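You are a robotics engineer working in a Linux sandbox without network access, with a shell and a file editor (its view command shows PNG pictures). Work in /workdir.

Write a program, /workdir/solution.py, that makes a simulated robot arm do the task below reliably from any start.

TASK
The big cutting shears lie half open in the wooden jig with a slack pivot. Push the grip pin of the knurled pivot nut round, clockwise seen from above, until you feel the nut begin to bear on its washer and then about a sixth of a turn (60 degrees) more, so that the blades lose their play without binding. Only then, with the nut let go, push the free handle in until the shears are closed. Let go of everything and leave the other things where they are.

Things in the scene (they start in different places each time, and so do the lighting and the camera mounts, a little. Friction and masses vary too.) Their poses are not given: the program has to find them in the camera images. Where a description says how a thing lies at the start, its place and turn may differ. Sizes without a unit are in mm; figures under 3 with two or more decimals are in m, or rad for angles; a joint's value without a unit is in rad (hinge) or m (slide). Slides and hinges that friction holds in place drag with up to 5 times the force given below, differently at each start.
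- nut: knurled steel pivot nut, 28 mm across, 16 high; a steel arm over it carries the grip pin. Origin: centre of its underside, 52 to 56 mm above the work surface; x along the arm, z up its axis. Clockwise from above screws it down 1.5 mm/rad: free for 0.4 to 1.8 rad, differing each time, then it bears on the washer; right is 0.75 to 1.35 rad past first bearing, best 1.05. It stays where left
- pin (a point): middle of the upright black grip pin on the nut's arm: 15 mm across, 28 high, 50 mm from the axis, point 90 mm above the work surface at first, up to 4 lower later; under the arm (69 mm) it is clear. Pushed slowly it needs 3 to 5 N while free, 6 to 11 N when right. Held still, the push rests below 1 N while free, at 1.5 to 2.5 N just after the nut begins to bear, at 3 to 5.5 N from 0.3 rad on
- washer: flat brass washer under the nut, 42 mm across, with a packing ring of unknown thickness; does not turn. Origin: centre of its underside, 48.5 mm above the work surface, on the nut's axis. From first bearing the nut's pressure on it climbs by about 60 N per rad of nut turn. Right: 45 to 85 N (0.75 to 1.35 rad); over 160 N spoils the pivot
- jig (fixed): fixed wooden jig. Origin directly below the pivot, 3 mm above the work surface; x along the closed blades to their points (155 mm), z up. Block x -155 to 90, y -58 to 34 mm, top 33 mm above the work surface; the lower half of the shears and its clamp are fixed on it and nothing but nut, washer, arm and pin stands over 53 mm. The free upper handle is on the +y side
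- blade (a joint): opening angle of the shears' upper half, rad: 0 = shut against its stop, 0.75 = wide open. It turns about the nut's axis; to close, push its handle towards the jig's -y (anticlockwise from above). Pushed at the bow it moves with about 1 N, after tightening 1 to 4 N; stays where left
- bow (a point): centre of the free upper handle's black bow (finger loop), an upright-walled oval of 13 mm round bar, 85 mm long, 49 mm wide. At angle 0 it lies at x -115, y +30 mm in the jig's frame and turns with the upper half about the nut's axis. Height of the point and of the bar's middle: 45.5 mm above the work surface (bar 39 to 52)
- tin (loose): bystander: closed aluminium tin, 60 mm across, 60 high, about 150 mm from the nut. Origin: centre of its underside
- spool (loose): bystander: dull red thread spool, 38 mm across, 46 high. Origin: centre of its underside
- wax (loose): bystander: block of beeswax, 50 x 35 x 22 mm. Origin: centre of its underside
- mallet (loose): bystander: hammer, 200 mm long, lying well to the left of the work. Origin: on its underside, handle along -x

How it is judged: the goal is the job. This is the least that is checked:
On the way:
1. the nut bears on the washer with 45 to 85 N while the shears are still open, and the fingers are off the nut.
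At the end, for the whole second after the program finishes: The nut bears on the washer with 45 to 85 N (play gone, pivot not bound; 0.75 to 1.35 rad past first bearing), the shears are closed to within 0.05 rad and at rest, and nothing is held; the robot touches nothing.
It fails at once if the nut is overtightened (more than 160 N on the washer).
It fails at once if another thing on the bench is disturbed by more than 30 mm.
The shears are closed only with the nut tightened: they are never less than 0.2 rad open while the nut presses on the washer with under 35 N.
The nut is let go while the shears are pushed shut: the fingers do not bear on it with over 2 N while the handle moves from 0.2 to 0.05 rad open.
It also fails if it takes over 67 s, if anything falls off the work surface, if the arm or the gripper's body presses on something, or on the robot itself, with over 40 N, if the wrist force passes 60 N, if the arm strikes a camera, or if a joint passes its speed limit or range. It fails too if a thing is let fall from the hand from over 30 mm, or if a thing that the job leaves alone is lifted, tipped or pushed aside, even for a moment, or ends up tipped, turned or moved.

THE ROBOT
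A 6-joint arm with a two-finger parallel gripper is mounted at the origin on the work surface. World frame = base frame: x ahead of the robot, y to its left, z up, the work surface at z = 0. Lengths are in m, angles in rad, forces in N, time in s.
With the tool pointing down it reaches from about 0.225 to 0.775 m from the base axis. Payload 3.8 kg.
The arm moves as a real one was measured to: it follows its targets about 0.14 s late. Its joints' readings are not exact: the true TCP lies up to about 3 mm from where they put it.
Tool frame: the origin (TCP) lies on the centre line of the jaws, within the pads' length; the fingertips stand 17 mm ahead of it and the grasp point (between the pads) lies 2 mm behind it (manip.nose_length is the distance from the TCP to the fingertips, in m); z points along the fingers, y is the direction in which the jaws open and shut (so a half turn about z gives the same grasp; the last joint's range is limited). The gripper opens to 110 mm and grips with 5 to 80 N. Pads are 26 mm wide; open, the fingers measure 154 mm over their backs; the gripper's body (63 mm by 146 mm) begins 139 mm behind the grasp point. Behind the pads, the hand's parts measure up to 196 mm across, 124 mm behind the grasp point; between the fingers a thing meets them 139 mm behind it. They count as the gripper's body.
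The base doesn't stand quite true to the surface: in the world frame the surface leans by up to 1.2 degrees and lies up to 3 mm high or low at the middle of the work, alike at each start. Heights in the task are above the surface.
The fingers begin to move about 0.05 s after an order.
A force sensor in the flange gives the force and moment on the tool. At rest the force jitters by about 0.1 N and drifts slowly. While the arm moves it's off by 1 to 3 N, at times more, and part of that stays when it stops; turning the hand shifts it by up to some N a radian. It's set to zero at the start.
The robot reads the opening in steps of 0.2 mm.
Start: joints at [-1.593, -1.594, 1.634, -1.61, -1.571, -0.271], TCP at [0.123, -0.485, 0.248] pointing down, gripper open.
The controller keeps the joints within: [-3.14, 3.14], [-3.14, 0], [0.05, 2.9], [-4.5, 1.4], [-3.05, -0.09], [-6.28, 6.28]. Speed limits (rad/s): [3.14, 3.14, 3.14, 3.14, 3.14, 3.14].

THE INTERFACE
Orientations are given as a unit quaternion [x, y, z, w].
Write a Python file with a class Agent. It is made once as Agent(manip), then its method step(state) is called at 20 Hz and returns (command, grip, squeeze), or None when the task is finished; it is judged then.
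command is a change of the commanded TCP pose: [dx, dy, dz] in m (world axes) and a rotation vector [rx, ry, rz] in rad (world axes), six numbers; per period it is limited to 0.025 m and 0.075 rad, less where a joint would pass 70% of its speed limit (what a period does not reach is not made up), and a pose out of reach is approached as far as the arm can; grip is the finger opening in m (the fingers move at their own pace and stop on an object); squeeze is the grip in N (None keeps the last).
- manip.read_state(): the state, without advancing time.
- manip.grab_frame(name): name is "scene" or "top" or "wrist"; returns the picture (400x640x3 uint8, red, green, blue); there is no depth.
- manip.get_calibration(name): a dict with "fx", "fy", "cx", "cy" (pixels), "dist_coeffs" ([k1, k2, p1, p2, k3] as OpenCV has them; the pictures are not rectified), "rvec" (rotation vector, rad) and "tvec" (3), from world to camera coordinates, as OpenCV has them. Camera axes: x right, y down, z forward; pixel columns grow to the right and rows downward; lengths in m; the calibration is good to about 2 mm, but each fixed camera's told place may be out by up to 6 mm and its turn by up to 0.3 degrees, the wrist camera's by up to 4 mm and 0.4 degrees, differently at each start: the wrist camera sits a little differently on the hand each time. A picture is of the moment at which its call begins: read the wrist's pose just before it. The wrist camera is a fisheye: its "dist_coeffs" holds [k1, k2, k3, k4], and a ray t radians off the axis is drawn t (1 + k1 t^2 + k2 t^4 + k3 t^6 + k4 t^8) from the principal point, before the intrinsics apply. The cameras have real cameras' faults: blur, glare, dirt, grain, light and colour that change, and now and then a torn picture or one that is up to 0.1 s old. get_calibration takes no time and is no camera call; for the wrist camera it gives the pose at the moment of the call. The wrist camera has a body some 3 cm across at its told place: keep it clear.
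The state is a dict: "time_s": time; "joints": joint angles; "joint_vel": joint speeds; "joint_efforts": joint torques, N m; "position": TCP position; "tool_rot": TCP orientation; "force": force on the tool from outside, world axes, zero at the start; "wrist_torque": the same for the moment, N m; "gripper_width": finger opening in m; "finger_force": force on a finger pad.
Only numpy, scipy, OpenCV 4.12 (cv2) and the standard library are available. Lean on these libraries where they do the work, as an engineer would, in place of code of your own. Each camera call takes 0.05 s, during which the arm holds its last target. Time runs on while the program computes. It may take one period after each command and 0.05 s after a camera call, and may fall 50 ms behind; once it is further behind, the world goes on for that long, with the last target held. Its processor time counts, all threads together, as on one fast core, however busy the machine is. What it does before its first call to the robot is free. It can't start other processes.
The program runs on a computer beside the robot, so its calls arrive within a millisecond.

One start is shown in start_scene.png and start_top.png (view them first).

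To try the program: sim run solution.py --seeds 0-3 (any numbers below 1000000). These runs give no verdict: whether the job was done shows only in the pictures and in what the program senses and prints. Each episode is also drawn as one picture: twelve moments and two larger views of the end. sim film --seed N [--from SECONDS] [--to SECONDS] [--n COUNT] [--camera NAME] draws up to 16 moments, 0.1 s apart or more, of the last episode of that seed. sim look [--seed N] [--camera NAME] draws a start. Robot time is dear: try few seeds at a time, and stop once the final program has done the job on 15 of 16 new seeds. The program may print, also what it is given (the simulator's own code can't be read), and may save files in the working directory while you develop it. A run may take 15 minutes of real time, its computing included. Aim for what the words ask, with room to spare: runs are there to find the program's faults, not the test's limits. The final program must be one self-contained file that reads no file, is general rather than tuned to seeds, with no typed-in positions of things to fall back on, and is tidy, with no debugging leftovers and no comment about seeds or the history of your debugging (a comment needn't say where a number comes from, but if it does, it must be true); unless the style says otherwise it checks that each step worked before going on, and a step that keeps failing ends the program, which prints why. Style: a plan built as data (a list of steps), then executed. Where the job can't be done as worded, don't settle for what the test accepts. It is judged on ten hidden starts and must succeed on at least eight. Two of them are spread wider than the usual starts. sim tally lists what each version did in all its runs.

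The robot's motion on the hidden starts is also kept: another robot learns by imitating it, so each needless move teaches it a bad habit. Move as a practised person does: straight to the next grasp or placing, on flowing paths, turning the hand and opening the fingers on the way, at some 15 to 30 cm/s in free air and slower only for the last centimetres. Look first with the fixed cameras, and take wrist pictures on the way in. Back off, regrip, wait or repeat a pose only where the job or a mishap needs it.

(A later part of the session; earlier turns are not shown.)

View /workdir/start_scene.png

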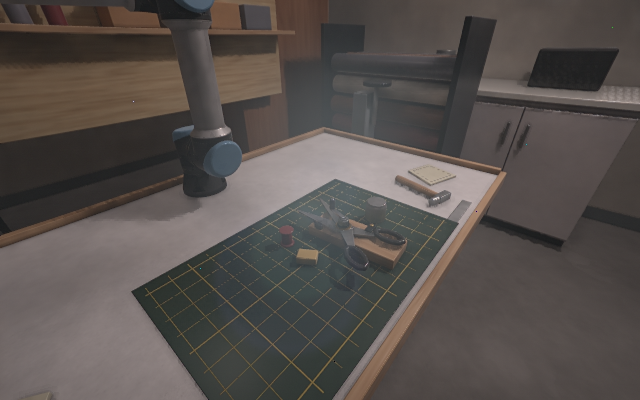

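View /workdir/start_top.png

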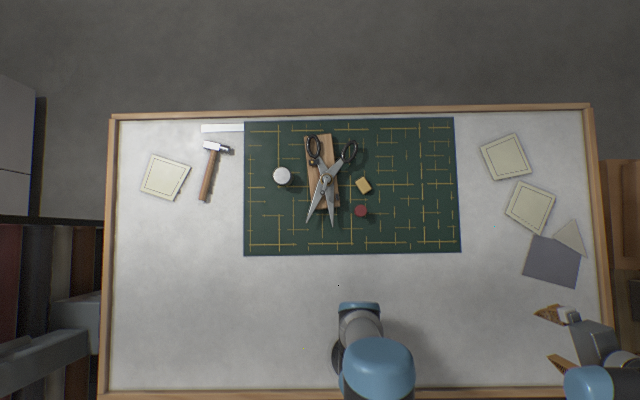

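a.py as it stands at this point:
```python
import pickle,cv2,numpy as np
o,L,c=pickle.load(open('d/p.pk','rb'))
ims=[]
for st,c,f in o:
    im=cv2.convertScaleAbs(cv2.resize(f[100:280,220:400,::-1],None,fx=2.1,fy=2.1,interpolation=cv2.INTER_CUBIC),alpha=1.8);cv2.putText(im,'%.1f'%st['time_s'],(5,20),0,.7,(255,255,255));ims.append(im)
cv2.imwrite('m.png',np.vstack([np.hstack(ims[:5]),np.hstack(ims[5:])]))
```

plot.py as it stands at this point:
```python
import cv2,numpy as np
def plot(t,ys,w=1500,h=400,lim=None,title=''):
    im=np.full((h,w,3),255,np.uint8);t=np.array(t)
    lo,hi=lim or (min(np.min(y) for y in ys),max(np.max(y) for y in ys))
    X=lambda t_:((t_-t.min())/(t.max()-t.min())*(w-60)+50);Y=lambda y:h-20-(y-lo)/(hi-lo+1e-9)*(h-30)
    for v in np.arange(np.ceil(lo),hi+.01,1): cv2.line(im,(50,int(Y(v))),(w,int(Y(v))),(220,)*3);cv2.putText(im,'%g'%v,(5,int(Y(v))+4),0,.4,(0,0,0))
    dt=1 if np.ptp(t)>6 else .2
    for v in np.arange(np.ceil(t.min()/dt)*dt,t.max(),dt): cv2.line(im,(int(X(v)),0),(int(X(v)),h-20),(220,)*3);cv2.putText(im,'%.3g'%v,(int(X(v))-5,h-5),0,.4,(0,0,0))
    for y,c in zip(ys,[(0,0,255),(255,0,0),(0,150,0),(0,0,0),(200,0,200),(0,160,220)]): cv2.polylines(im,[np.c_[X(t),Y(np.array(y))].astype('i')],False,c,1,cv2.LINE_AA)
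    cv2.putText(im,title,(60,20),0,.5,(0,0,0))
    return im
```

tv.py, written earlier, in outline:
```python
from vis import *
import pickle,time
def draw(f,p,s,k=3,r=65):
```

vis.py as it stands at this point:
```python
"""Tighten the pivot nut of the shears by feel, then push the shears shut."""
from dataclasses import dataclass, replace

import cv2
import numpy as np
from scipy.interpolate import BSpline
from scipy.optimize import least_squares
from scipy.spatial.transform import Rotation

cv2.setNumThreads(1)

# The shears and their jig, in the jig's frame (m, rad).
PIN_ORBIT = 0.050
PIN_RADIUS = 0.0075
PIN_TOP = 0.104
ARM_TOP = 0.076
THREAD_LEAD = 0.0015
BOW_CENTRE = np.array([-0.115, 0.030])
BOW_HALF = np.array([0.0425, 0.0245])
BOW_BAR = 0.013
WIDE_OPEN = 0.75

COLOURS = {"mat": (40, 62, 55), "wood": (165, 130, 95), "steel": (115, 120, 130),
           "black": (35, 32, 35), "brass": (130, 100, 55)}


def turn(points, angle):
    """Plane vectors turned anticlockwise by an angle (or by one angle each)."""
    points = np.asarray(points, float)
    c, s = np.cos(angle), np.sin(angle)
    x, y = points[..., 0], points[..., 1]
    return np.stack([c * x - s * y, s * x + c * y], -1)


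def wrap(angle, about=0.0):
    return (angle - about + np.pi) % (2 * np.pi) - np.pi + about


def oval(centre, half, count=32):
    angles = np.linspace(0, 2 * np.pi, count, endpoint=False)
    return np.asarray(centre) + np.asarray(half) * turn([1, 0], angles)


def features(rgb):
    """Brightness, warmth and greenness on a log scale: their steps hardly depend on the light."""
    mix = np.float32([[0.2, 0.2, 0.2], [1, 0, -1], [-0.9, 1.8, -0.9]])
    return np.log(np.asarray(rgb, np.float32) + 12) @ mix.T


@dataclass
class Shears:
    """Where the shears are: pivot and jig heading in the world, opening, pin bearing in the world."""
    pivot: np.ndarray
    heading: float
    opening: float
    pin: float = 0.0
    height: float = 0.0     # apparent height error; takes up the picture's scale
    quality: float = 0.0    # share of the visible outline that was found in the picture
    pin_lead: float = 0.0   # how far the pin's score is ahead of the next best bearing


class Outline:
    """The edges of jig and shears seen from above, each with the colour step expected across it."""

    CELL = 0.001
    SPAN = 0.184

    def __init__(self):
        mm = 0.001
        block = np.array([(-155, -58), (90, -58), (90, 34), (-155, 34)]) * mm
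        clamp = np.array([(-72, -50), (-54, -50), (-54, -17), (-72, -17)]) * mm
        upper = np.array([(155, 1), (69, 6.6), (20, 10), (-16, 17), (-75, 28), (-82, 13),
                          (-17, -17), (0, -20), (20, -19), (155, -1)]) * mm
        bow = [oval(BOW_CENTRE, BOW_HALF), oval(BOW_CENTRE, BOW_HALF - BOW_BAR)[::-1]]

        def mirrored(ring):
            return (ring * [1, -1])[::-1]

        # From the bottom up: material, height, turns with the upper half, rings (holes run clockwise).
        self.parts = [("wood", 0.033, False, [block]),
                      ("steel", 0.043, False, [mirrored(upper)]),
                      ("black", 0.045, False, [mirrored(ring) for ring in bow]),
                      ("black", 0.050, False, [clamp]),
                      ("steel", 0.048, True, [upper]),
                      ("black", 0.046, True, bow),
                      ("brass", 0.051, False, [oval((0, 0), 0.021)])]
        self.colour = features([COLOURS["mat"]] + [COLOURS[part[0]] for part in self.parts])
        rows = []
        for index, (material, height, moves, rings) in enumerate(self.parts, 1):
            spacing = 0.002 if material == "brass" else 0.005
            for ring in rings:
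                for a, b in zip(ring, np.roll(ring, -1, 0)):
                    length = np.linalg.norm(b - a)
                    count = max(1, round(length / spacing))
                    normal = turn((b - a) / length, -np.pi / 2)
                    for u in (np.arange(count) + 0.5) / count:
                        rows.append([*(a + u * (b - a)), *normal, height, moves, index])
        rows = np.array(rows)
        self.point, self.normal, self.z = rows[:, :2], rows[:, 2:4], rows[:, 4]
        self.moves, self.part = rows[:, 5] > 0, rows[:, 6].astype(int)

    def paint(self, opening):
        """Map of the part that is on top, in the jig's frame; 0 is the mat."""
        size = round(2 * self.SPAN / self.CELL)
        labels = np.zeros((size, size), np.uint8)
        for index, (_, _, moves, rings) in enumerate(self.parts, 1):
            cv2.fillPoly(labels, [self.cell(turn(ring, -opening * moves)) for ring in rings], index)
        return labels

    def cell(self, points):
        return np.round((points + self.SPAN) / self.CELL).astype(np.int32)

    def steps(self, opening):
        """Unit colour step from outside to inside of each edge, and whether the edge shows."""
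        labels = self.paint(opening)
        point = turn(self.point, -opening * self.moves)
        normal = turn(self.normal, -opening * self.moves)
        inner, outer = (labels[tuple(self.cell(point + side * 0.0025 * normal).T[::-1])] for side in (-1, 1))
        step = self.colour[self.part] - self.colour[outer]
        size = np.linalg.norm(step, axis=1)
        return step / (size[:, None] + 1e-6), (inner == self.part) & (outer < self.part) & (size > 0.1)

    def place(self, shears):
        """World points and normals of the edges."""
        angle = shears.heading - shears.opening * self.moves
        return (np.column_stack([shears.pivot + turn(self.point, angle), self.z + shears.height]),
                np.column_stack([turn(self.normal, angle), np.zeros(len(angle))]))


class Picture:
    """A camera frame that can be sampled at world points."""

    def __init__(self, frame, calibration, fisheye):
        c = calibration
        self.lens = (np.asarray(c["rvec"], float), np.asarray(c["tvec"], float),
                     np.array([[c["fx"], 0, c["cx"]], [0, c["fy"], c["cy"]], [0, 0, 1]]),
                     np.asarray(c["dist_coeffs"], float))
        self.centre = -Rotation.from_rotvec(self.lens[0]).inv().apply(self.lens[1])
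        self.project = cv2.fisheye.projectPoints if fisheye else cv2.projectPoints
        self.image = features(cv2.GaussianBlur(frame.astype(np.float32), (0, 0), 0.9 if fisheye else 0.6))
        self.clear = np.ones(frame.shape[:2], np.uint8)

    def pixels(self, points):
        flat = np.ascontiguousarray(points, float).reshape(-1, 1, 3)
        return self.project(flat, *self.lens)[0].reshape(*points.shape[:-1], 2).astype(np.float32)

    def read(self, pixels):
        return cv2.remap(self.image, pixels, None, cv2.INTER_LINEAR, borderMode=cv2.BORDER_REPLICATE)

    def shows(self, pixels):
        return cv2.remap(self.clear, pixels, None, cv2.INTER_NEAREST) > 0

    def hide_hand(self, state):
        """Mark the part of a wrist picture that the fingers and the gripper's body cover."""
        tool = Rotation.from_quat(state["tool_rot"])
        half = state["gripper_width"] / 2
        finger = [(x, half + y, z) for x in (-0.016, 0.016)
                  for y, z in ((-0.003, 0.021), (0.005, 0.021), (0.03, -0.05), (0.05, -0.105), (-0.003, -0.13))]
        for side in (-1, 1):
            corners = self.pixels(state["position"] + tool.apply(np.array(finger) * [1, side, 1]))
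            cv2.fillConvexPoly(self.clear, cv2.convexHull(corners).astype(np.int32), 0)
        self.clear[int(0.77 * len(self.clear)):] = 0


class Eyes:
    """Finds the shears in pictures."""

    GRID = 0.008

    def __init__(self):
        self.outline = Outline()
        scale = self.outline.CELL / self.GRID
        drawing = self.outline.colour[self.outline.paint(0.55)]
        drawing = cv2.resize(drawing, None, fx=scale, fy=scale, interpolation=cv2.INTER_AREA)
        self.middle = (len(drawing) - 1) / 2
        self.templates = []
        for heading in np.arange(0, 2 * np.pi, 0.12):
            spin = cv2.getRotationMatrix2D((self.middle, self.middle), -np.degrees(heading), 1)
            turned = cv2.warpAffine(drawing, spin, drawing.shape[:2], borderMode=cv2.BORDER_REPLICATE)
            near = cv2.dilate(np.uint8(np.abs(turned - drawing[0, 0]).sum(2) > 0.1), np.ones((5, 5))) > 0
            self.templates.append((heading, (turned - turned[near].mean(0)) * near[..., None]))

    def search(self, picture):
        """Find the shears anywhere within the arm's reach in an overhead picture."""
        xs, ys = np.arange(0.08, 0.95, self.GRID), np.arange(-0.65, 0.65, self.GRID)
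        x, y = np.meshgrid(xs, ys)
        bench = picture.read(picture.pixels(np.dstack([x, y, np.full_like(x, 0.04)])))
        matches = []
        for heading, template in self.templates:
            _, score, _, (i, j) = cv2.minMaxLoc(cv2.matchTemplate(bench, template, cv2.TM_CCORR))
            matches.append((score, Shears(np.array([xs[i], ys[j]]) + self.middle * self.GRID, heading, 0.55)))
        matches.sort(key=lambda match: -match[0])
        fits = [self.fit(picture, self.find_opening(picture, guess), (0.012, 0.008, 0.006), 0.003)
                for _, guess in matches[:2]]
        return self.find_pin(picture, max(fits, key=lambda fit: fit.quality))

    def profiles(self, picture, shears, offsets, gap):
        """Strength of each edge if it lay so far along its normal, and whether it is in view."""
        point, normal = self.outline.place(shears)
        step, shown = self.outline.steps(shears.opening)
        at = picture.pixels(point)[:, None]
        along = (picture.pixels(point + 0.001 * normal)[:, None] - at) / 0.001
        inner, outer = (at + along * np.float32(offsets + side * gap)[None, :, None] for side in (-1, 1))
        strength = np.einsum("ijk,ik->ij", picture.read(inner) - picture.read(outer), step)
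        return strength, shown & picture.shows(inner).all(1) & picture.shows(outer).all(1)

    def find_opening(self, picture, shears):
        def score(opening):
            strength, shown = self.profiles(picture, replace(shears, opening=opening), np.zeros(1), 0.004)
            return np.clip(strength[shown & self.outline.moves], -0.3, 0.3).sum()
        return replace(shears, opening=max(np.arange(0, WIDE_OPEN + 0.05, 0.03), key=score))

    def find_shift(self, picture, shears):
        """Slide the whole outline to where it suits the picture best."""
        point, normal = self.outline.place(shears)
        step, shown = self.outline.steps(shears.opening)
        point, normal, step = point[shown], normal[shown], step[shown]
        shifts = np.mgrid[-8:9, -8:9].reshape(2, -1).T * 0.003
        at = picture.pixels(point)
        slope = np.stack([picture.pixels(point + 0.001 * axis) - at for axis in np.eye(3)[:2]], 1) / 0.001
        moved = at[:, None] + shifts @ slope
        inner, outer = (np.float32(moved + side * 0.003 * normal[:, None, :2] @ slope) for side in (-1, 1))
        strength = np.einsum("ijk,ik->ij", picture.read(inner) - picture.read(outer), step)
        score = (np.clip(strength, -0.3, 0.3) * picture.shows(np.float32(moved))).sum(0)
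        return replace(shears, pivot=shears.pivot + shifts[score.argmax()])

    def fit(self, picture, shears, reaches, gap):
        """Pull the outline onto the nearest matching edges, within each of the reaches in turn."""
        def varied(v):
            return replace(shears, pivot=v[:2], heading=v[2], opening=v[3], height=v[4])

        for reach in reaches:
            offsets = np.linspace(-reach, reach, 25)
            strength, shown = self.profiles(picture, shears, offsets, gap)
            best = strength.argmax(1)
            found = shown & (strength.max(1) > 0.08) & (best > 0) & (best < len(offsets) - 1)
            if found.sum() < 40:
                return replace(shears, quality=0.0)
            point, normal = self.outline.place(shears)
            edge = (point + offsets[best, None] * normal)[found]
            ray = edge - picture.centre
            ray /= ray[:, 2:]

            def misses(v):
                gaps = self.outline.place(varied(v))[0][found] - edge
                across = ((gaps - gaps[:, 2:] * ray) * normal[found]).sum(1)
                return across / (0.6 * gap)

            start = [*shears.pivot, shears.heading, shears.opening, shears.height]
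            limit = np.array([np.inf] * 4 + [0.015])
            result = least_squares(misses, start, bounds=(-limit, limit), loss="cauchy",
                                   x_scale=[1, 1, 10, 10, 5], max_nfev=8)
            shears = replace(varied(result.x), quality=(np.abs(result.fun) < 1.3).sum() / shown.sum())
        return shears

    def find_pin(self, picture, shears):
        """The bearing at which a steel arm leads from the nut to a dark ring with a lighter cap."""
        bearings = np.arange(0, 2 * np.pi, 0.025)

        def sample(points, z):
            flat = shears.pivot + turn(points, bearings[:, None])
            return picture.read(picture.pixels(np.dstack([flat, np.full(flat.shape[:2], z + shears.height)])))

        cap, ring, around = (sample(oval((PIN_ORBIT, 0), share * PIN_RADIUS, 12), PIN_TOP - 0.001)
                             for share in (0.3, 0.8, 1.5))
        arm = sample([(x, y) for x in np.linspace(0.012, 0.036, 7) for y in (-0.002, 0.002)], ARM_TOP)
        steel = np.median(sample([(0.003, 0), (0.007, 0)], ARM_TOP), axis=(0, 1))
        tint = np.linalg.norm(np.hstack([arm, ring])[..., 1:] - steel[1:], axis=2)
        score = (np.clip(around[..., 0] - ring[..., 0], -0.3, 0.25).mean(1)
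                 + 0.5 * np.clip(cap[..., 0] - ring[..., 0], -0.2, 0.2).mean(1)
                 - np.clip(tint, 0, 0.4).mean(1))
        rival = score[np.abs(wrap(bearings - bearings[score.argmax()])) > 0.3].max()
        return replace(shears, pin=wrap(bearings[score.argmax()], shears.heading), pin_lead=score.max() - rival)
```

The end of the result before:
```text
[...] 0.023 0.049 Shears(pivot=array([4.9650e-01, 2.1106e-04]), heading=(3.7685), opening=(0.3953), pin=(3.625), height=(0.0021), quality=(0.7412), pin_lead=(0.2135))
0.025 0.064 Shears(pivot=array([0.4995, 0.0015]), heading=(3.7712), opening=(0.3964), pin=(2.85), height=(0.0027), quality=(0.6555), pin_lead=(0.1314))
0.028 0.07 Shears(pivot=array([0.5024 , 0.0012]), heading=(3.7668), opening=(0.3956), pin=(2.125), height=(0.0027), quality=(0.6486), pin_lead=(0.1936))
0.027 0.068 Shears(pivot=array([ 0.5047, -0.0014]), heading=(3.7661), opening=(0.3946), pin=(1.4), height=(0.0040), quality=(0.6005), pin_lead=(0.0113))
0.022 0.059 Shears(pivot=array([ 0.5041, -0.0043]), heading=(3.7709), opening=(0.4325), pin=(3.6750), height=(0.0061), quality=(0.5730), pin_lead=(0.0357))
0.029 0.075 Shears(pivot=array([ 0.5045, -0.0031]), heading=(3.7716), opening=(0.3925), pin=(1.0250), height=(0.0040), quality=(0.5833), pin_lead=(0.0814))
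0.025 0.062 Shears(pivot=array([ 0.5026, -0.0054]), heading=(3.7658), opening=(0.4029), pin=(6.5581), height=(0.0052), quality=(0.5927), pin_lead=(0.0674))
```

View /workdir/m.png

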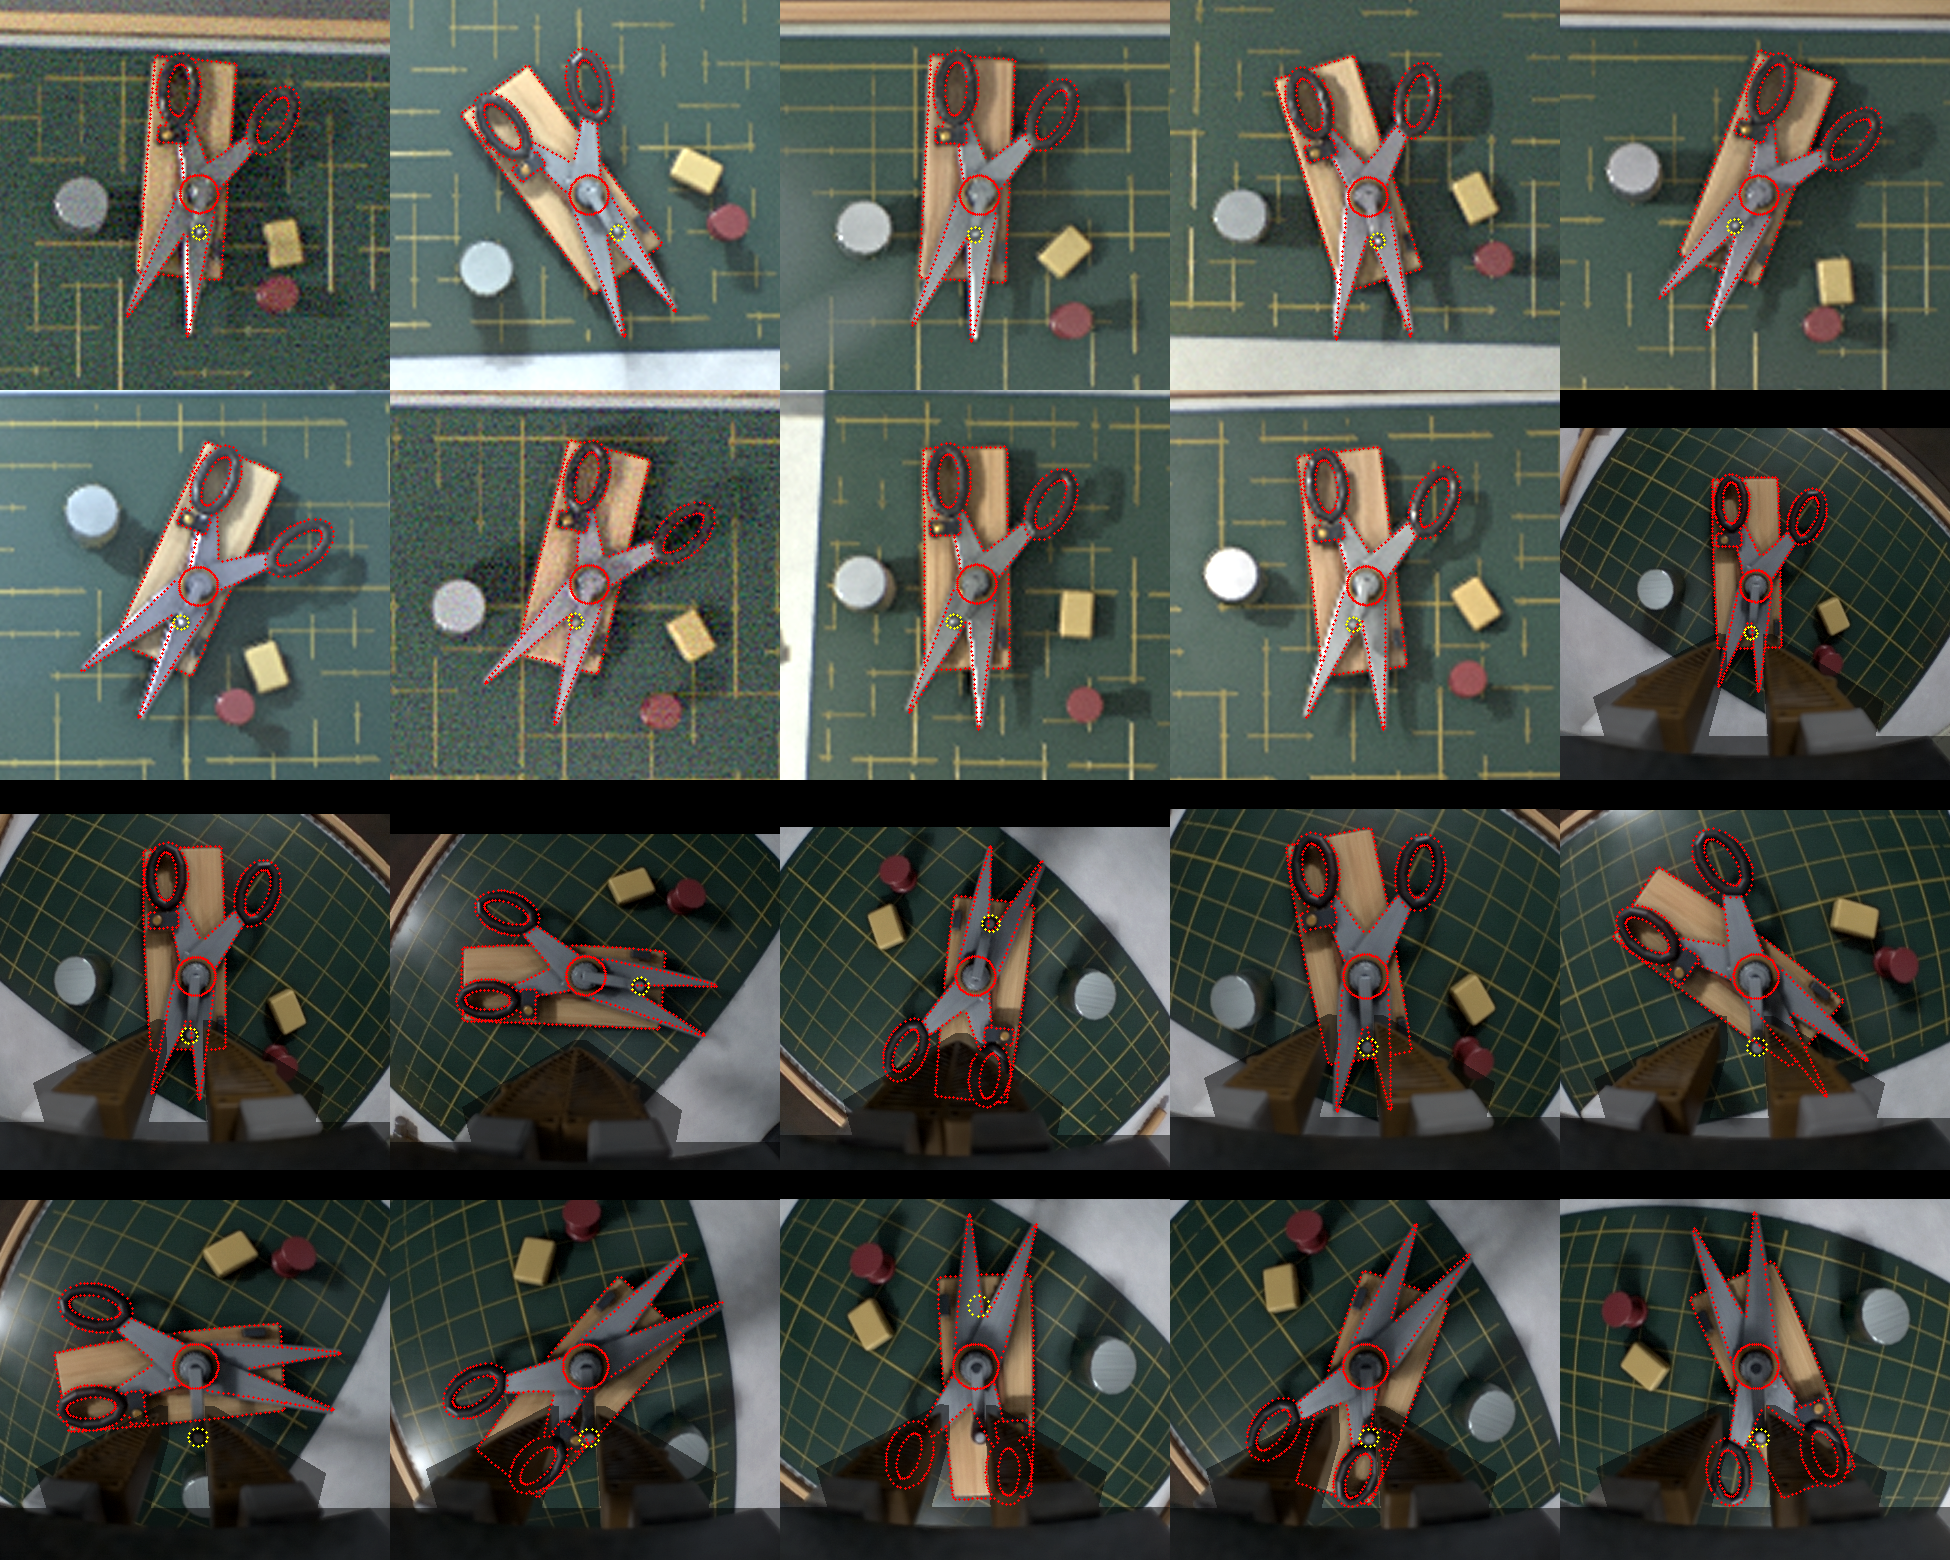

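```bash
cd /workdir; cat > motion.py <<'E'


class Belief:
    """The shears' pose from all wrist sightings.

    The wrist camera's mounting error turns with the hand and the pivot does not, so sightings
    at different hand yaws tell the two apart.
    """

    def __init__(self, shears):
        self.shears = shears
        self.sightings = []
        self.pins = []

    def add(self, seen, yaw, doubt):
        self.sightings.append((seen, yaw, doubt))
        pivots = np.array([s.pivot for s, _, _ in self.sightings])
        yaws, doubts = np.array([sighting[1:] for sighting in self.sightings]).T

        def misses(v):
            return np.append((v[:2] + turn(v[2:], yaws) - pivots) / doubts[:, None], v[2:] / 0.003)

        pivot = least_squares(misses, [*seen.pivot, 0, 0], loss="soft_l1", max_nfev=10).x[:2]
        self.shears = replace(self.shears, pivot=pivot, height=seen.height,
                              heading=np.median([s.heading for s, _, _ in self.sightings]),
                              opening=np.median([s.opening for s, _, _ in self.sightings[-5:]]))

    def add_pin(self, bearing):
        self.pins.append(bearing)
        if self.pin_is_sure():
            self.shears = replace(self.shears, pin=np.mean(self.pins[-2:]))
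        elif abs(bearing - self.shears.pin) < 0.15:
            self.shears = replace(self.shears, pin=bearing)

    def pin_is_sure(self):
        return len(self.pins) >= 2 and abs(self.pins[-1] - self.pins[-2]) < 0.1


class Course:
    """A smooth path through hand poses (x, y, z, yaw), with a speed limit along it."""

    METRIC = np.array([1, 1, 1, 0.25])

    def __init__(self, corners, gentle_end=True):
        degree = min(3, len(corners) - 1)
        knots = np.r_[[0] * degree, np.linspace(0, 1, len(corners) - degree + 1), [1] * degree]
        self.poses = BSpline(knots, np.array(corners), degree)(np.linspace(0, 1, 300))
        strides = np.diff(self.poses * self.METRIC, axis=0)
        lengths = np.linalg.norm(strides, axis=1) + 1e-9
        self.along = np.r_[0, np.cumsum(lengths)]
        self.length = self.along[-1]
        bend = np.linalg.norm(np.diff(strides / lengths[:, None], axis=0), axis=1) / lengths[1:]
        self.limit = np.r_[CRUISE, np.minimum(CRUISE, np.sqrt(ACCELERATION / (bend + 1e-6))), 0]
        if gentle_end:
            self.limit = np.minimum(self.limit, 0.03 + 1.6 * (self.length - self.along))
        for i in reversed(range(len(lengths))):
            self.limit[i] = min(self.limit[i], np.sqrt(self.limit[i + 1] ** 2 + 1.5 * ACCELERATION * lengths[i]))

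    def pose(self, distance):
        return np.array([np.interp(distance, self.along, axis) for axis in self.poses.T])

    def speed(self, distance):
        return max(0.01, np.interp(distance, self.along, self.limit))


class Easing:
    """Follows a jumping value without a jerk."""

    def __init__(self, value, lag):
        self.stage = self.value = np.array(value, float)
        self.lag = lag

    def follow(self, goal, dt):
        share = 1 - np.exp(-dt / self.lag)
        self.stage = self.stage + share * (goal - self.stage)
        self.value = self.value + share * (self.stage - self.value)
        return self.value


def toward(value, goal, most):
    return value + np.clip(goal - value, -most, most)


def at_height(pose, z):
    return np.array([pose[0], pose[1], z, pose[3]])


def pin_pose(pivot, yaw, lead=0.0):
    """Hand with its jaws across the pin's orbit, shifted clockwise along it by a lead."""
    return np.array([*(pivot + turn([PIN_ORBIT, -lead], yaw)), PIN_TIPS, yaw])


def bow_pose(shears, opening):
    """Hand with the edge of its shut fingers against the outside of the bow at this opening."""
    angle = shears.heading - opening
    place = BOW_CENTRE + [0, BOW_HALF[1] + PAD_HALF_WIDTH]
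    return np.array([*(shears.pivot + turn(place, angle)), BOW_TIPS, angle - np.pi / 2])


def pushed_bearing(poses, pivot):
    """Bearing of the pin when it lies against the trailing pad of a hand at these poses."""
    poses = np.asarray(poses)
    ahead = -turn(poses[..., :2] - pivot, -poses[..., 3])[..., 1]
    return poses[..., 3] - np.arcsin(np.clip((ahead - PIN_PLAY) / PIN_ORBIT, -1, 1))


def find_knee(turned, push):
    """Fit a level push that starts to climb; returns where it starts and its slope."""
    knees = np.arange(turned[0] + 0.1, turned[-1] - 0.1, 0.01)
    ramps = np.maximum(turned - knees[:, None], 0)
    ramps -= ramps.mean(1, keepdims=True)
    gain = ramps @ (push - push.mean()) / np.linalg.norm(ramps, axis=1)
    best = gain.argmax()
    return knees[best], gain[best] / np.linalg.norm(ramps[best])


@dataclass
class Step:
    name: str
    action: Callable    # generator of commands; may return a complaint
    check: Callable     # returns a complaint, or None if the step worked
    redo_from: str      # the step to go back to after a complaint
    tries: int = 3


class Agent:
    def __init__(self, manip):
        self.eyes = Eyes()
        self.manip = manip
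        self.sense(manip.read_state())
        self.target = self.pose.copy()
        self.grip = self.state["gripper_width"]
        self.belief = None
        self.feel = []          # hand pose and pad force while the pin is pushed
        self.knee = None        # hand pose at which the nut began to bear
        self.plan = [
            Step("find the shears", self.survey, self.check_found, "find the shears", tries=5),
            Step("straddle the pin", self.reach_pin, self.check_straddling, "straddle the pin"),
            Step("tighten the nut", self.tighten, self.check_tight, "straddle the pin"),
            Step("go to the bow", self.reach_bow, self.check_beside_bow, "go to the bow"),
            Step("push the shears shut", self.shut, self.check_at_stop, "go to the bow"),
            Step("withdraw", self.withdraw, self.check_shut, "go to the bow", tries=2),
        ]
        self.run = self.execute()

    def step(self, state):
        self.sense(state)
        return next(self.run, None)

    def execute(self):
        names = [step.name for step in self.plan]
        failures = dict.fromkeys(names, 0)
        index = 0
        while index < len(self.plan):
            step = self.plan[index]
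            complaint = (yield from step.action()) or step.check()
            if not complaint:
                index += 1
                continue
            failures[step.name] += 1
            print(f"{step.name}: {complaint}")
            if failures[step.name] >= step.tries:
                print(f"Giving up: could not {step.name}.")
                yield from self.rise()
                return
            index = names.index(step.redo_from)
        print(f"Done: nut {self.past_bearing(self.feel[-1][0]):.2f} rad past first bearing, "
              f"shears {self.belief.shears.opening:.3f} rad open.")

    # Sensing and moving. A pose is (x, y, height of the fingertips, yaw), the tool pointing down.

    def sense(self, state):
        self.state = state
        self.tool = Rotation.from_quat(state["tool_rot"])
        x_axis = self.tool.apply([1, 0, 0])
        yaw = np.arctan2(x_axis[1], x_axis[0])
        yaw = wrap(yaw, self.pose[3]) if hasattr(self, "pose") else yaw
        self.pose = np.append(state["position"] - [0, 0, self.manip.nose_length], yaw)

    def pad_force(self):
        """Push on a single pad; the gripper reports the mean of the two."""
        return 2 * self.state["finger_force"]

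    def edge_force(self):
        """Push against the fingers' leading edge, from the flange's moment, which is steadier than its force."""
        return -self.tool.inv().apply(self.state["wrist_torque"])[1] / FLANGE_TO_TIPS

    def command(self, pose):
        change = pose - self.target
        change /= max(1, np.linalg.norm(change[:3]) / 0.024, abs(change[3]) / 0.072)
        self.target = self.target + change
        return np.array([*change[:3], 0, 0, change[3]]), self.grip, SQUEEZE

    def settle(self):
        for _ in range(10):
            if np.linalg.norm((self.pose - self.target) * Course.METRIC) < 0.001:
                break
            yield self.command(self.target)

    def wrist_look(self, doubt, with_pin=False):
        """Fit the shears in a wrist picture; a good fit goes into the belief and is returned."""
        calibration = self.manip.get_calibration("wrist")
        picture = Picture(self.manip.grab_frame("wrist"), calibration, fisheye=True)
        picture.hide_hand(self.state)
        guess = self.belief.shears
        if not self.belief.sightings:
            guess = self.eyes.find_shift(picture, replace(guess, height=0.0))
        seen = self.eyes.fit(picture, guess, (0.009, 0.004), 0.002)
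        if seen.quality < WRIST_QUALITY:
            return None
        self.belief.add(seen, self.pose[3], doubt)
        if with_pin:
            seen = self.eyes.find_pin(picture, seen)
            if seen.pin_lead > 0.04:
                self.belief.add_pin(seen.pin)
        return seen

    def travel(self, course, bumped=lambda: False, on_the_way=lambda: None):
        """Run along a course; returns True if it was cut short by a bump."""
        distance = speed = 0.0
        while distance < course.length:
            speed = min(speed + ACCELERATION * PERIOD, course.speed(distance + speed * PERIOD))
            distance += speed * PERIOD
            on_the_way()
            yield self.command(course.pose(distance))
            if bumped():
                return True
        return False

    def rise(self):
        if self.target[2] < CLEAR_TIPS - 0.001:
            yield from self.travel(Course([self.target, at_height(self.target, CLEAR_TIPS)], gentle_end=False))

    def bump_guard(self):
        """A test for the fingertips landing on something; it takes its zero while they are still above it."""
        start = self.state["force"][2]
        recent = deque([start], maxlen=12)

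        def bumped():
            recent.append(self.state["force"][2])
            return self.pose[2] < CLEAR_TIPS and recent[-1] - np.median(recent) > BUMP_FORCE
        return bumped

    # The steps and their checks.

    def survey(self):
        picture = Picture(self.manip.grab_frame("top"), self.manip.get_calibration("top"), fisheye=False)
        shears = self.eyes.search(picture)
        # Of the equal yaws, take the one that leaves the last joint room for the clockwise turn.
        whole_turns = wrap(shears.pin, self.pose[3] + 2.5) - shears.pin
        self.belief = Belief(replace(shears, heading=shears.heading + whole_turns, pin=shears.pin + whole_turns))
        yield from ()

    def check_found(self):
        if self.belief.shears.quality < TOP_QUALITY:
            return "nothing in the top picture matches the shears well enough"

    def reach_pin(self):
        """Swoop down to the pin, steering by wrist pictures; go below its top only when they agree."""
        def goal():
            return pin_pose(self.belief.shears.pivot, self.belief.shears.pin, lead=0.003)

        yield from self.rise()
        self.grip = PIN_JAWS
        self.belief.pins.clear()
        start, end = self.target, goal()
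        corners = [at_height(end, CLEAR_TIPS + 0.02), end]
        if start[2] > LOOK_TIPS:
            corners = [at_height((start + end) / 2, start[2]), at_height(end, LOOK_TIPS + 0.02)] + corners
        else:
            corners = [at_height(end, LOOK_TIPS)] + corners
        course = Course([start] + corners)
        gate = course.length - (PIN_TOP + 0.012 - PIN_TIPS)
        steer = Easing(np.zeros(4), 0.1)
        bumped = self.bump_guard()
        distance = speed = 0.0
        looks, since_look = 0, 9
        while distance < course.length:
            error = np.linalg.norm((goal() - end - steer.value) * Course.METRIC)
            sure = self.belief.pin_is_sure()
            wanted = course.speed(distance + speed * PERIOD)
            if distance < gate + 0.002 and not (sure and error < 0.004):
                wanted = min(wanted, np.sqrt(ACCELERATION * max(gate - distance, 0)))
            speed = min(speed + ACCELERATION * PERIOD, wanted)
            look = (course.length - distance < LOOK_TIPS - PIN_TIPS and since_look >= 2
                    and (looks < 3 or not sure))
            dt = PERIOD * (1 + 0.5 * look + 0.5 * (since_look == 0))
            distance += speed * dt
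            yield self.command(course.pose(distance) + steer.follow(goal() - end, dt))
            since_look += 1
            if bumped():
                return "a finger landed on something"
            if look:
                self.wrist_look(0.001 + 0.015 * speed, with_pin=True)
                looks, since_look = looks + 1, 0
                if looks >= 10 and not self.belief.pin_is_sure():
                    return "the wrist pictures do not agree on where the pin is"

    def check_straddling(self):
        if np.linalg.norm((self.pose - self.target) * Course.METRIC) > 0.015:
            return "the hand did not arrive"
        if self.pad_force() > TOUCH_FORCE:
            return "a pad rubs on the pin"

    def past_bearing(self, pose):
        pivot = self.belief.shears.pivot
        return pushed_bearing(self.knee, pivot) - pushed_bearing(pose, pivot)

    def feel_for_bearing(self):
        """Set the knee once the push has clearly climbed from its free level."""
        poses, push = (np.array(column) for column in zip(*self.feel))
        bearings = pushed_bearing(poses, self.belief.shears.pivot)
        turned = bearings[0] - bearings
        if turned[-1] > 0.6:
            knee, slope = find_knee(turned, push)
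            if turned[-1] - knee > KNEE_PROOF and slope > KNEE_SLOPE:
                self.knee = poses[np.abs(turned - knee).argmin()]
        return turned[-1]

    def tighten(self):
        """Carry the hand round the pivot, its trailing pad pushing the pin, to the set angle past first bearing."""
        yaw = last_look = last_touch = self.target[3]
        first_touch = None
        centre = Easing(self.target[:2] - pin_pose(np.zeros(2), yaw)[:2], 0.25)
        lead = Easing(0.0, 0.1)
        rate, looked, sink = 0.0, False, 0.0
        while True:
            left = np.inf if self.knee is None else TIGHTEN_BY - self.past_bearing(self.target)
            if left < 0.003:
                break
            rate = min(rate + 2.0 * PERIOD, TURN_RATE, np.sqrt(2.0 * left))
            look = first_touch is not None and last_look - yaw > LOOK_EVERY and left > 0.25
            dt = PERIOD * (1 + 0.5 * look + 0.5 * looked)
            yaw -= min(rate * dt, left)
            sink += THREAD_LEAD * rate * dt * (first_touch is not None)
            pose = pin_pose(centre.follow(self.belief.shears.pivot, dt), yaw, lead.follow(0.0, dt))
            yield self.command(pose - [0, 0, sink, 0])
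            push = self.pad_force()
            if push > JAM_FORCE:
                return f"the pin does not give way to {push:.0f} N"
            if push > TOUCH_FORCE:
                last_touch = self.pose[3]
                first_touch = last_touch if first_touch is None else first_touch
                if first_touch - last_touch > 0.06:
                    self.feel.append((self.pose, push))
                    if self.knee is None and self.feel_for_bearing() > MOST_FREE_TURN + 2 * KNEE_PROOF:
                        return "the nut never began to bear"
            elif last_touch - self.pose[3] > (0.7 if first_touch is None else 0.2):
                return "the pad does not feel the pin"
            looked = look
            if look:
                last_look = yaw
                self.wrist_look(0.001)
        yield from self.settle()
        self.feel.append((self.pose, self.pad_force()))

    def check_tight(self):
        past = self.past_bearing(self.pose)
        if abs(past - TIGHTEN_BY) > 0.12:
            return f"the nut is {past:.2f} rad past first bearing"

    def reach_bow(self):
        """Ease off, hop over the nut while the fingers shut, and come down outside the bow."""
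        def shut_fingers():
            if self.pose[2] > PIN_TOP + 0.008:
                self.grip = SHUT_JAWS

        shears = self.belief.shears
        end = bow_pose(shears, shears.opening + BOW_STANDOFF)
        off = self.target.copy()
        if self.grip == PIN_JAWS:
            off[:2] += turn([0, 0.008], off[3])
        corners = [self.target, off + [0, 0, 0.004, 0], at_height(off, CLEAR_TIPS),
                   at_height(0.85 * off + 0.15 * end, CLEAR_TIPS + 0.015),
                   at_height(end, CLEAR_TIPS + 0.01), at_height(end, BOW_TIPS + 0.04), end]
        if (yield from self.travel(Course(corners), self.bump_guard(), shut_fingers)):
            yield from self.rise()
            self.wrist_look(0.001)
            return "a finger landed on something"

    def check_beside_bow(self):
        if self.state["gripper_width"] > SHUT_JAWS + 0.004:
            return "the fingers did not shut on nothing"
        if np.linalg.norm((self.pose - self.target) * Course.METRIC) > 0.015:
            return "the hand did not arrive"

    def hand_opening(self):
        """The opening at which the bow would touch the fingers."""
        return self.belief.shears.heading - np.pi / 2 - self.pose[3]

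    def shut(self):
        """Sweep the bow round the pivot, slowly at the last, until the push jumps at the stop."""
        shears = self.belief.shears
        opening, rate = shears.opening + BOW_STANDOFF, 0.0
        zero, drag = self.edge_force(), [0.0]
        while opening > -STOP_WINDOW - 0.03:
            rate = min(rate + 2.0 * PERIOD, SHUT_RATE, CREEP_RATE + 3.0 * max(opening - 0.04, 0))
            opening -= rate * PERIOD
            yield self.command(bow_pose(shears, opening))
            push = self.edge_force() - zero
            if push > JAM_FORCE:
                return f"the handle does not give way to {push:.0f} N"
            if self.hand_opening() > STOP_WINDOW:
                drag.append(push)
            elif push > np.median(drag[-6:]) + STOP_FORCE:
                return None
        return "the handle met no stop"

    def check_at_stop(self):
        if abs(self.hand_opening()) > STOP_WINDOW:
            return "the handle stopped in the wrong place"

    def withdraw(self):
        off = self.target.copy()
        off[:2] -= turn([0.012, 0], off[3])
        corners = [self.target, off, at_height(off, BOW_TIPS + 0.03), at_height(off, CLEAR_TIPS)]
        yield from self.travel(Course(corners, gentle_end=False))
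        yield from self.settle()

    def check_shut(self):
        for _ in range(3):
            calibration = self.manip.get_calibration("wrist")
            picture = Picture(self.manip.grab_frame("wrist"), calibration, fisheye=True)
            picture.hide_hand(self.state)
            seen = self.eyes.fit(picture, self.eyes.find_opening(picture, self.belief.shears), (0.009, 0.004), 0.002)
            self.belief.shears = replace(self.belief.shears, opening=seen.opening)
            if seen.quality > WRIST_QUALITY and seen.opening < 0.04:
                return None
        return f"the shears look {seen.opening:.2f} rad open"
E
python3 - <<'E'
s=open('vis.py').read()
s=s.replace("from dataclasses import dataclass, replace\n","from collections import deque\nfrom dataclasses import dataclass, replace\nfrom typing import Callable\n")
s=s.replace("WIDE_OPEN = 0.75\n",'''WIDE_OPEN = 0.75
MOST_FREE_TURN = 1.8
TIGHTEN_BY = 1.05

# The hand (m, N).
PAD_HALF_WIDTH = 0.013
FLANGE_TO_TIPS = 0.31
PIN_JAWS = 0.042
PIN_PLAY = PIN_JAWS / 2 - PIN_RADIUS
SHUT_JAWS = 0.002
SQUEEZE = 60

# Heights of the fingertips (m).
LOOK_TIPS = 0.185
CLEAR_TIPS = 0.125
PIN_TIPS = 0.083
BOW_TIPS = 0.036

# Motion (m, rad, s).
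PERIOD = 0.05
CRUISE = 0.28
ACCELERATION = 0.6
TURN_RATE = 0.45
SHUT_RATE = 0.6
CREEP_RATE = 0.12
BOW_STANDOFF = 0.11
STOP_WINDOW = 0.08
LOOK_EVERY = 0.5

# Feel (N, rad).
TOUCH_FORCE = 0.25
BUMP_FORCE = 9.0
STOP_FORCE = 5.0
JAM_FORCE = 35.0
KNEE_PROOF = 0.45   # turn over which the push must have climbed ...
KNEE_SLOPE = 2.0    # ... by at least this much per radian

# Sight.
TOP_QUALITY = 0.35
WRIST_QUALITY = 0.35''').replace("WRIST_QUALITY = 0.35\nCOL","WRIST_QUALITY = 0.35\nCOL")
open('solution.py','w').write(s+open('motion.py').read())
E
cat > devtail.py <<'E'

import pickle as _pk, time as _t
_Base=Agent
class _M:
    def __init__(s,m): s.m=m; s.nose_length=m.nose_length; s.frames=[]; s.read_state=m.read_state; s.get_calibration=m.get_calibration
    def grab_frame(s,n):
        st=s.m.read_state();c=s.m.get_calibration(n);f=s.m.grab_frame(n);s.frames.append((n,st,c,f));return f
_fit=Eyes.fit;_fp=Eyes.find_pin;_fits=[]
def _f(s,p,sh,*a):
    r=_fit(s,p,sh,*a);_fits.append([len(_A.manip.frames)-1,r.__dict__]);return r
def _g(s,p,sh):
    r=_fp(s,p,sh);_fits.append([len(_A.manip.frames)-1,r.__dict__]);return r
Eyes.fit=_f;Eyes.find_pin=_g
class Agent(_Base):
    def __init__(s,m):
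        global _A;_A=s
        super().__init__(_M(m)); s.log=[]; s.cur=''
        for p in s.plan:
            def w(a=p.action,n=p.name):
                s.cur=n; return (yield from a())
            p.action=w
    def step(s,st):
        r=super().step(st)
        s.log.append(dict(t=st['time_s'],cur=s.cur,pose=s.pose,target=s.target,pad=s.pad_force(),edge=s.edge_force(),F=st['force'],q=st['joints'],w=st['gripper_width']))
        if r is None:
            sh=s.belief.shears; tag='%03d_%03d'%(sh.pivot[0]*1000,sh.pivot[1]*1000+500); print('tag',tag)
            _pk.dump(dict(log=s.log,frames=s.manip.frames,fits=_fits,feel=s.feel,knee=s.knee,sh=sh.__dict__),open('d/run_%s.pk'%tag,'wb'))
        return r
E
cat > show.py <<'E'
import sys,pickle,glob,os
from solution import *
from plot import plot
import tv
def load(n): return [(f,pickle.load(open(f,'rb'))) for f in sorted(glob.glob('d/run_*'),key=os.path.getmtime)[-n:]]
if __name__=='__main__':
    rows=[]
    for f,D in load(int(sys.argv[1])):
        L=D['log'];sh=Shears(**D['sh']);print(f,{n:round([l['t'] for l in L if l['cur']==n][0],2) for n in dict.fromkeys(l['cur'] for l in L)})
        fits=dict((i,Shears(**d)) for i,d in D['fits'])
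        for i,s in fits.items():
            st=D['frames'][i][1];print('  t%.2f z%.3f'%(st['time_s'],st['position'][2]-.017),np.round((s.pivot-sh.pivot)*1000,1),'hd %.3f op %.3f pin %.2f h %.1f q %.2f lead %.2f'%(s.heading-sh.heading,s.opening,s.pin-sh.heading,s.height*1000,s.quality,s.pin_lead)) if len(sys.argv)>2 else 0
        T=[l for l in L if l['cur'].startswith('tight')];b=pushed_bearing([l['pose'] for l in T],sh.pivot)
        k=pushed_bearing(D['knee'],sh.pivot) if D['knee'] is not None else b[0]
        a=plot(k-b,[[l['pad'] for l in T]],w=800,h=300,title=f)
        S=[l for l in L if l['cur'][:4] in('push','with')] or L
        op=[sh.heading-np.pi/2-l['pose'][3] for l in S]
        c=plot([l['t'] for l in S],[[l['edge'] for l in S],np.array(op)*10],w=500,h=300,title='stop at %.3f'%min(op))
        ims=[]
        for i in (2,len(D['frames'])-1):
            n,st,cal,fr=D['frames'][i];p=Picture(fr,cal,True);p.hide_hand(st);ims.append(cv2.resize(tv.draw(fr,p,fits[i],1,195),(300,300)))
        rows.append(np.hstack([a,c]+ims))
    cv2.imwrite('m.png',np.vstack(rows))
E
cat solution.py devtail.py > dev.py; sim run dev.py --seeds 1-2; python3 show.py 2 v
```

View /workdir/m.png

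```text
seed 1: ran (19.41 s, 0.21 s of it while the program computed)
  peaks (forces smoothed over 0.04 s; joint_speed as a share of its limit): {'wrist_N': 12.5, 'joint_speed': 0.19}
  printed:
    withdraw: the shears look 0.06 rad open
    withdraw: the shears look 0.06 rad open
    Giving up: could not withdraw.
    tag 499_498
seed 2: ran (15.15 s, 0.2 s of it while the program computed)
  peaks (forces smoothed over 0.04 s; joint_speed as a share of its limit): {'wrist_N': 9.95, 'joint_speed': 0.19}
  printed:
    Done: nut 1.04 rad past first bearing, shears 0.022 rad open.
    tag 605_419
seed 1 drawn, picture: /workdir/pics/film_8_1.png
seed 2 drawn, picture: /workdir/pics/film_8_2.png
2 run
d/run_605_419.pk {'straddle the pin': 0.0, 'tighten the nut': 4.3, 'go to the bow': 8.35, 'push the shears shut': 10.9, 'withdraw': 12.75}
  t0.00 z0.231 [5.  3.2] hd -0.005 op 0.446 pin -0.10 h 15.0 q 0.51 lead 0.09
  t2.90 z0.180 [-2.4  0.5] hd 0.004 op 0.435 pin -0.07 h 6.1 q 0.41 lead 0.17
  t3.10 z0.159 [-2.5  0.1] hd 0.000 op 0.432 pin -0.12 h 4.5 q 0.57 lead 0.21
  t3.30 z0.136 [-2.6  0.1] hd -0.001 op 0.434 pin -0.12 h 4.0 q 0.65 lead 0.20
  t5.60 z0.083 [-1.6  1.6] hd 0.000 op 0.442 pin -0.12 h 2.0 q 0.68 lead 0.09
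  t6.80 z0.082 [-0.5  2.3] hd -0.000 op 0.438 pin -0.12 h 2.4 q 0.61 lead 0.09
  t13.80 z0.124 [2.8 0. ] hd -0.014 op 0.022 pin -0.12 h 6.8 q 0.52 lead 0.09
d/run_499_498.pk {'straddle the pin': 0.0, 'tighten the nut': 4.36, 'go to the bow': 8.66, 'push the shears shut': 11.11, 'withdraw': 12.81}
  t0.00 z0.231 [-5.2 10.5] hd -0.007 op 0.399 pin -0.12 h 15.0 q 0.71 lead 0.04
  t3.11 z0.181 [-3.1  1.6] hd 0.007 op 0.378 pin -0.12 h 10.9 q 0.45 lead 0.12
  t3.31 z0.160 [-2.9  2.1] hd 0.001 op 0.390 pin -0.14 h 4.2 q 0.61 lead 0.26
  t3.51 z0.137 [-3.  2.] hd 0.000 op 0.393 pin -0.12 h 2.3 q 0.67 lead 0.30
  t5.66 z0.083 [-1.3  3.4] hd -0.003 op 0.397 pin -0.13 h 1.8 q 0.68 lead 0.04
  t6.86 z0.082 [1.  3.4] hd -0.000 op 0.395 pin -0.13 h 2.7 q 0.63 lead 0.04
  t13.86 z0.124 [10.3  1. ] hd 0.025 op 0.055 pin -0.13 h 13.9 q 0.58 lead 0.04
  t13.91 z0.125 [9.8 1.3] hd 0.025 op 0.054 pin -0.13 h 13.3 q 0.56 lead 0.04
  t13.96 z0.125 [11.   0.9] hd 0.029 op 0.059 pin -0.13 h 15.0 q 0.59 lead 0.04
  t17.96 z0.124 [10.3  1.1] hd 0.028 op 0.056 pin -0.13 h 14.2 q 0.51 lead 0.04
  t18.01 z0.125 [10.5  1. ] hd 0.028 op 0.056 pin -0.13 h 14.4 q 0.54 lead 0.04
  t18.06 z0.125 [10.3  1.1] hd 0.028 op 0.058 pin -0.13 h 14.1 q 0.56 lead 0.04
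```

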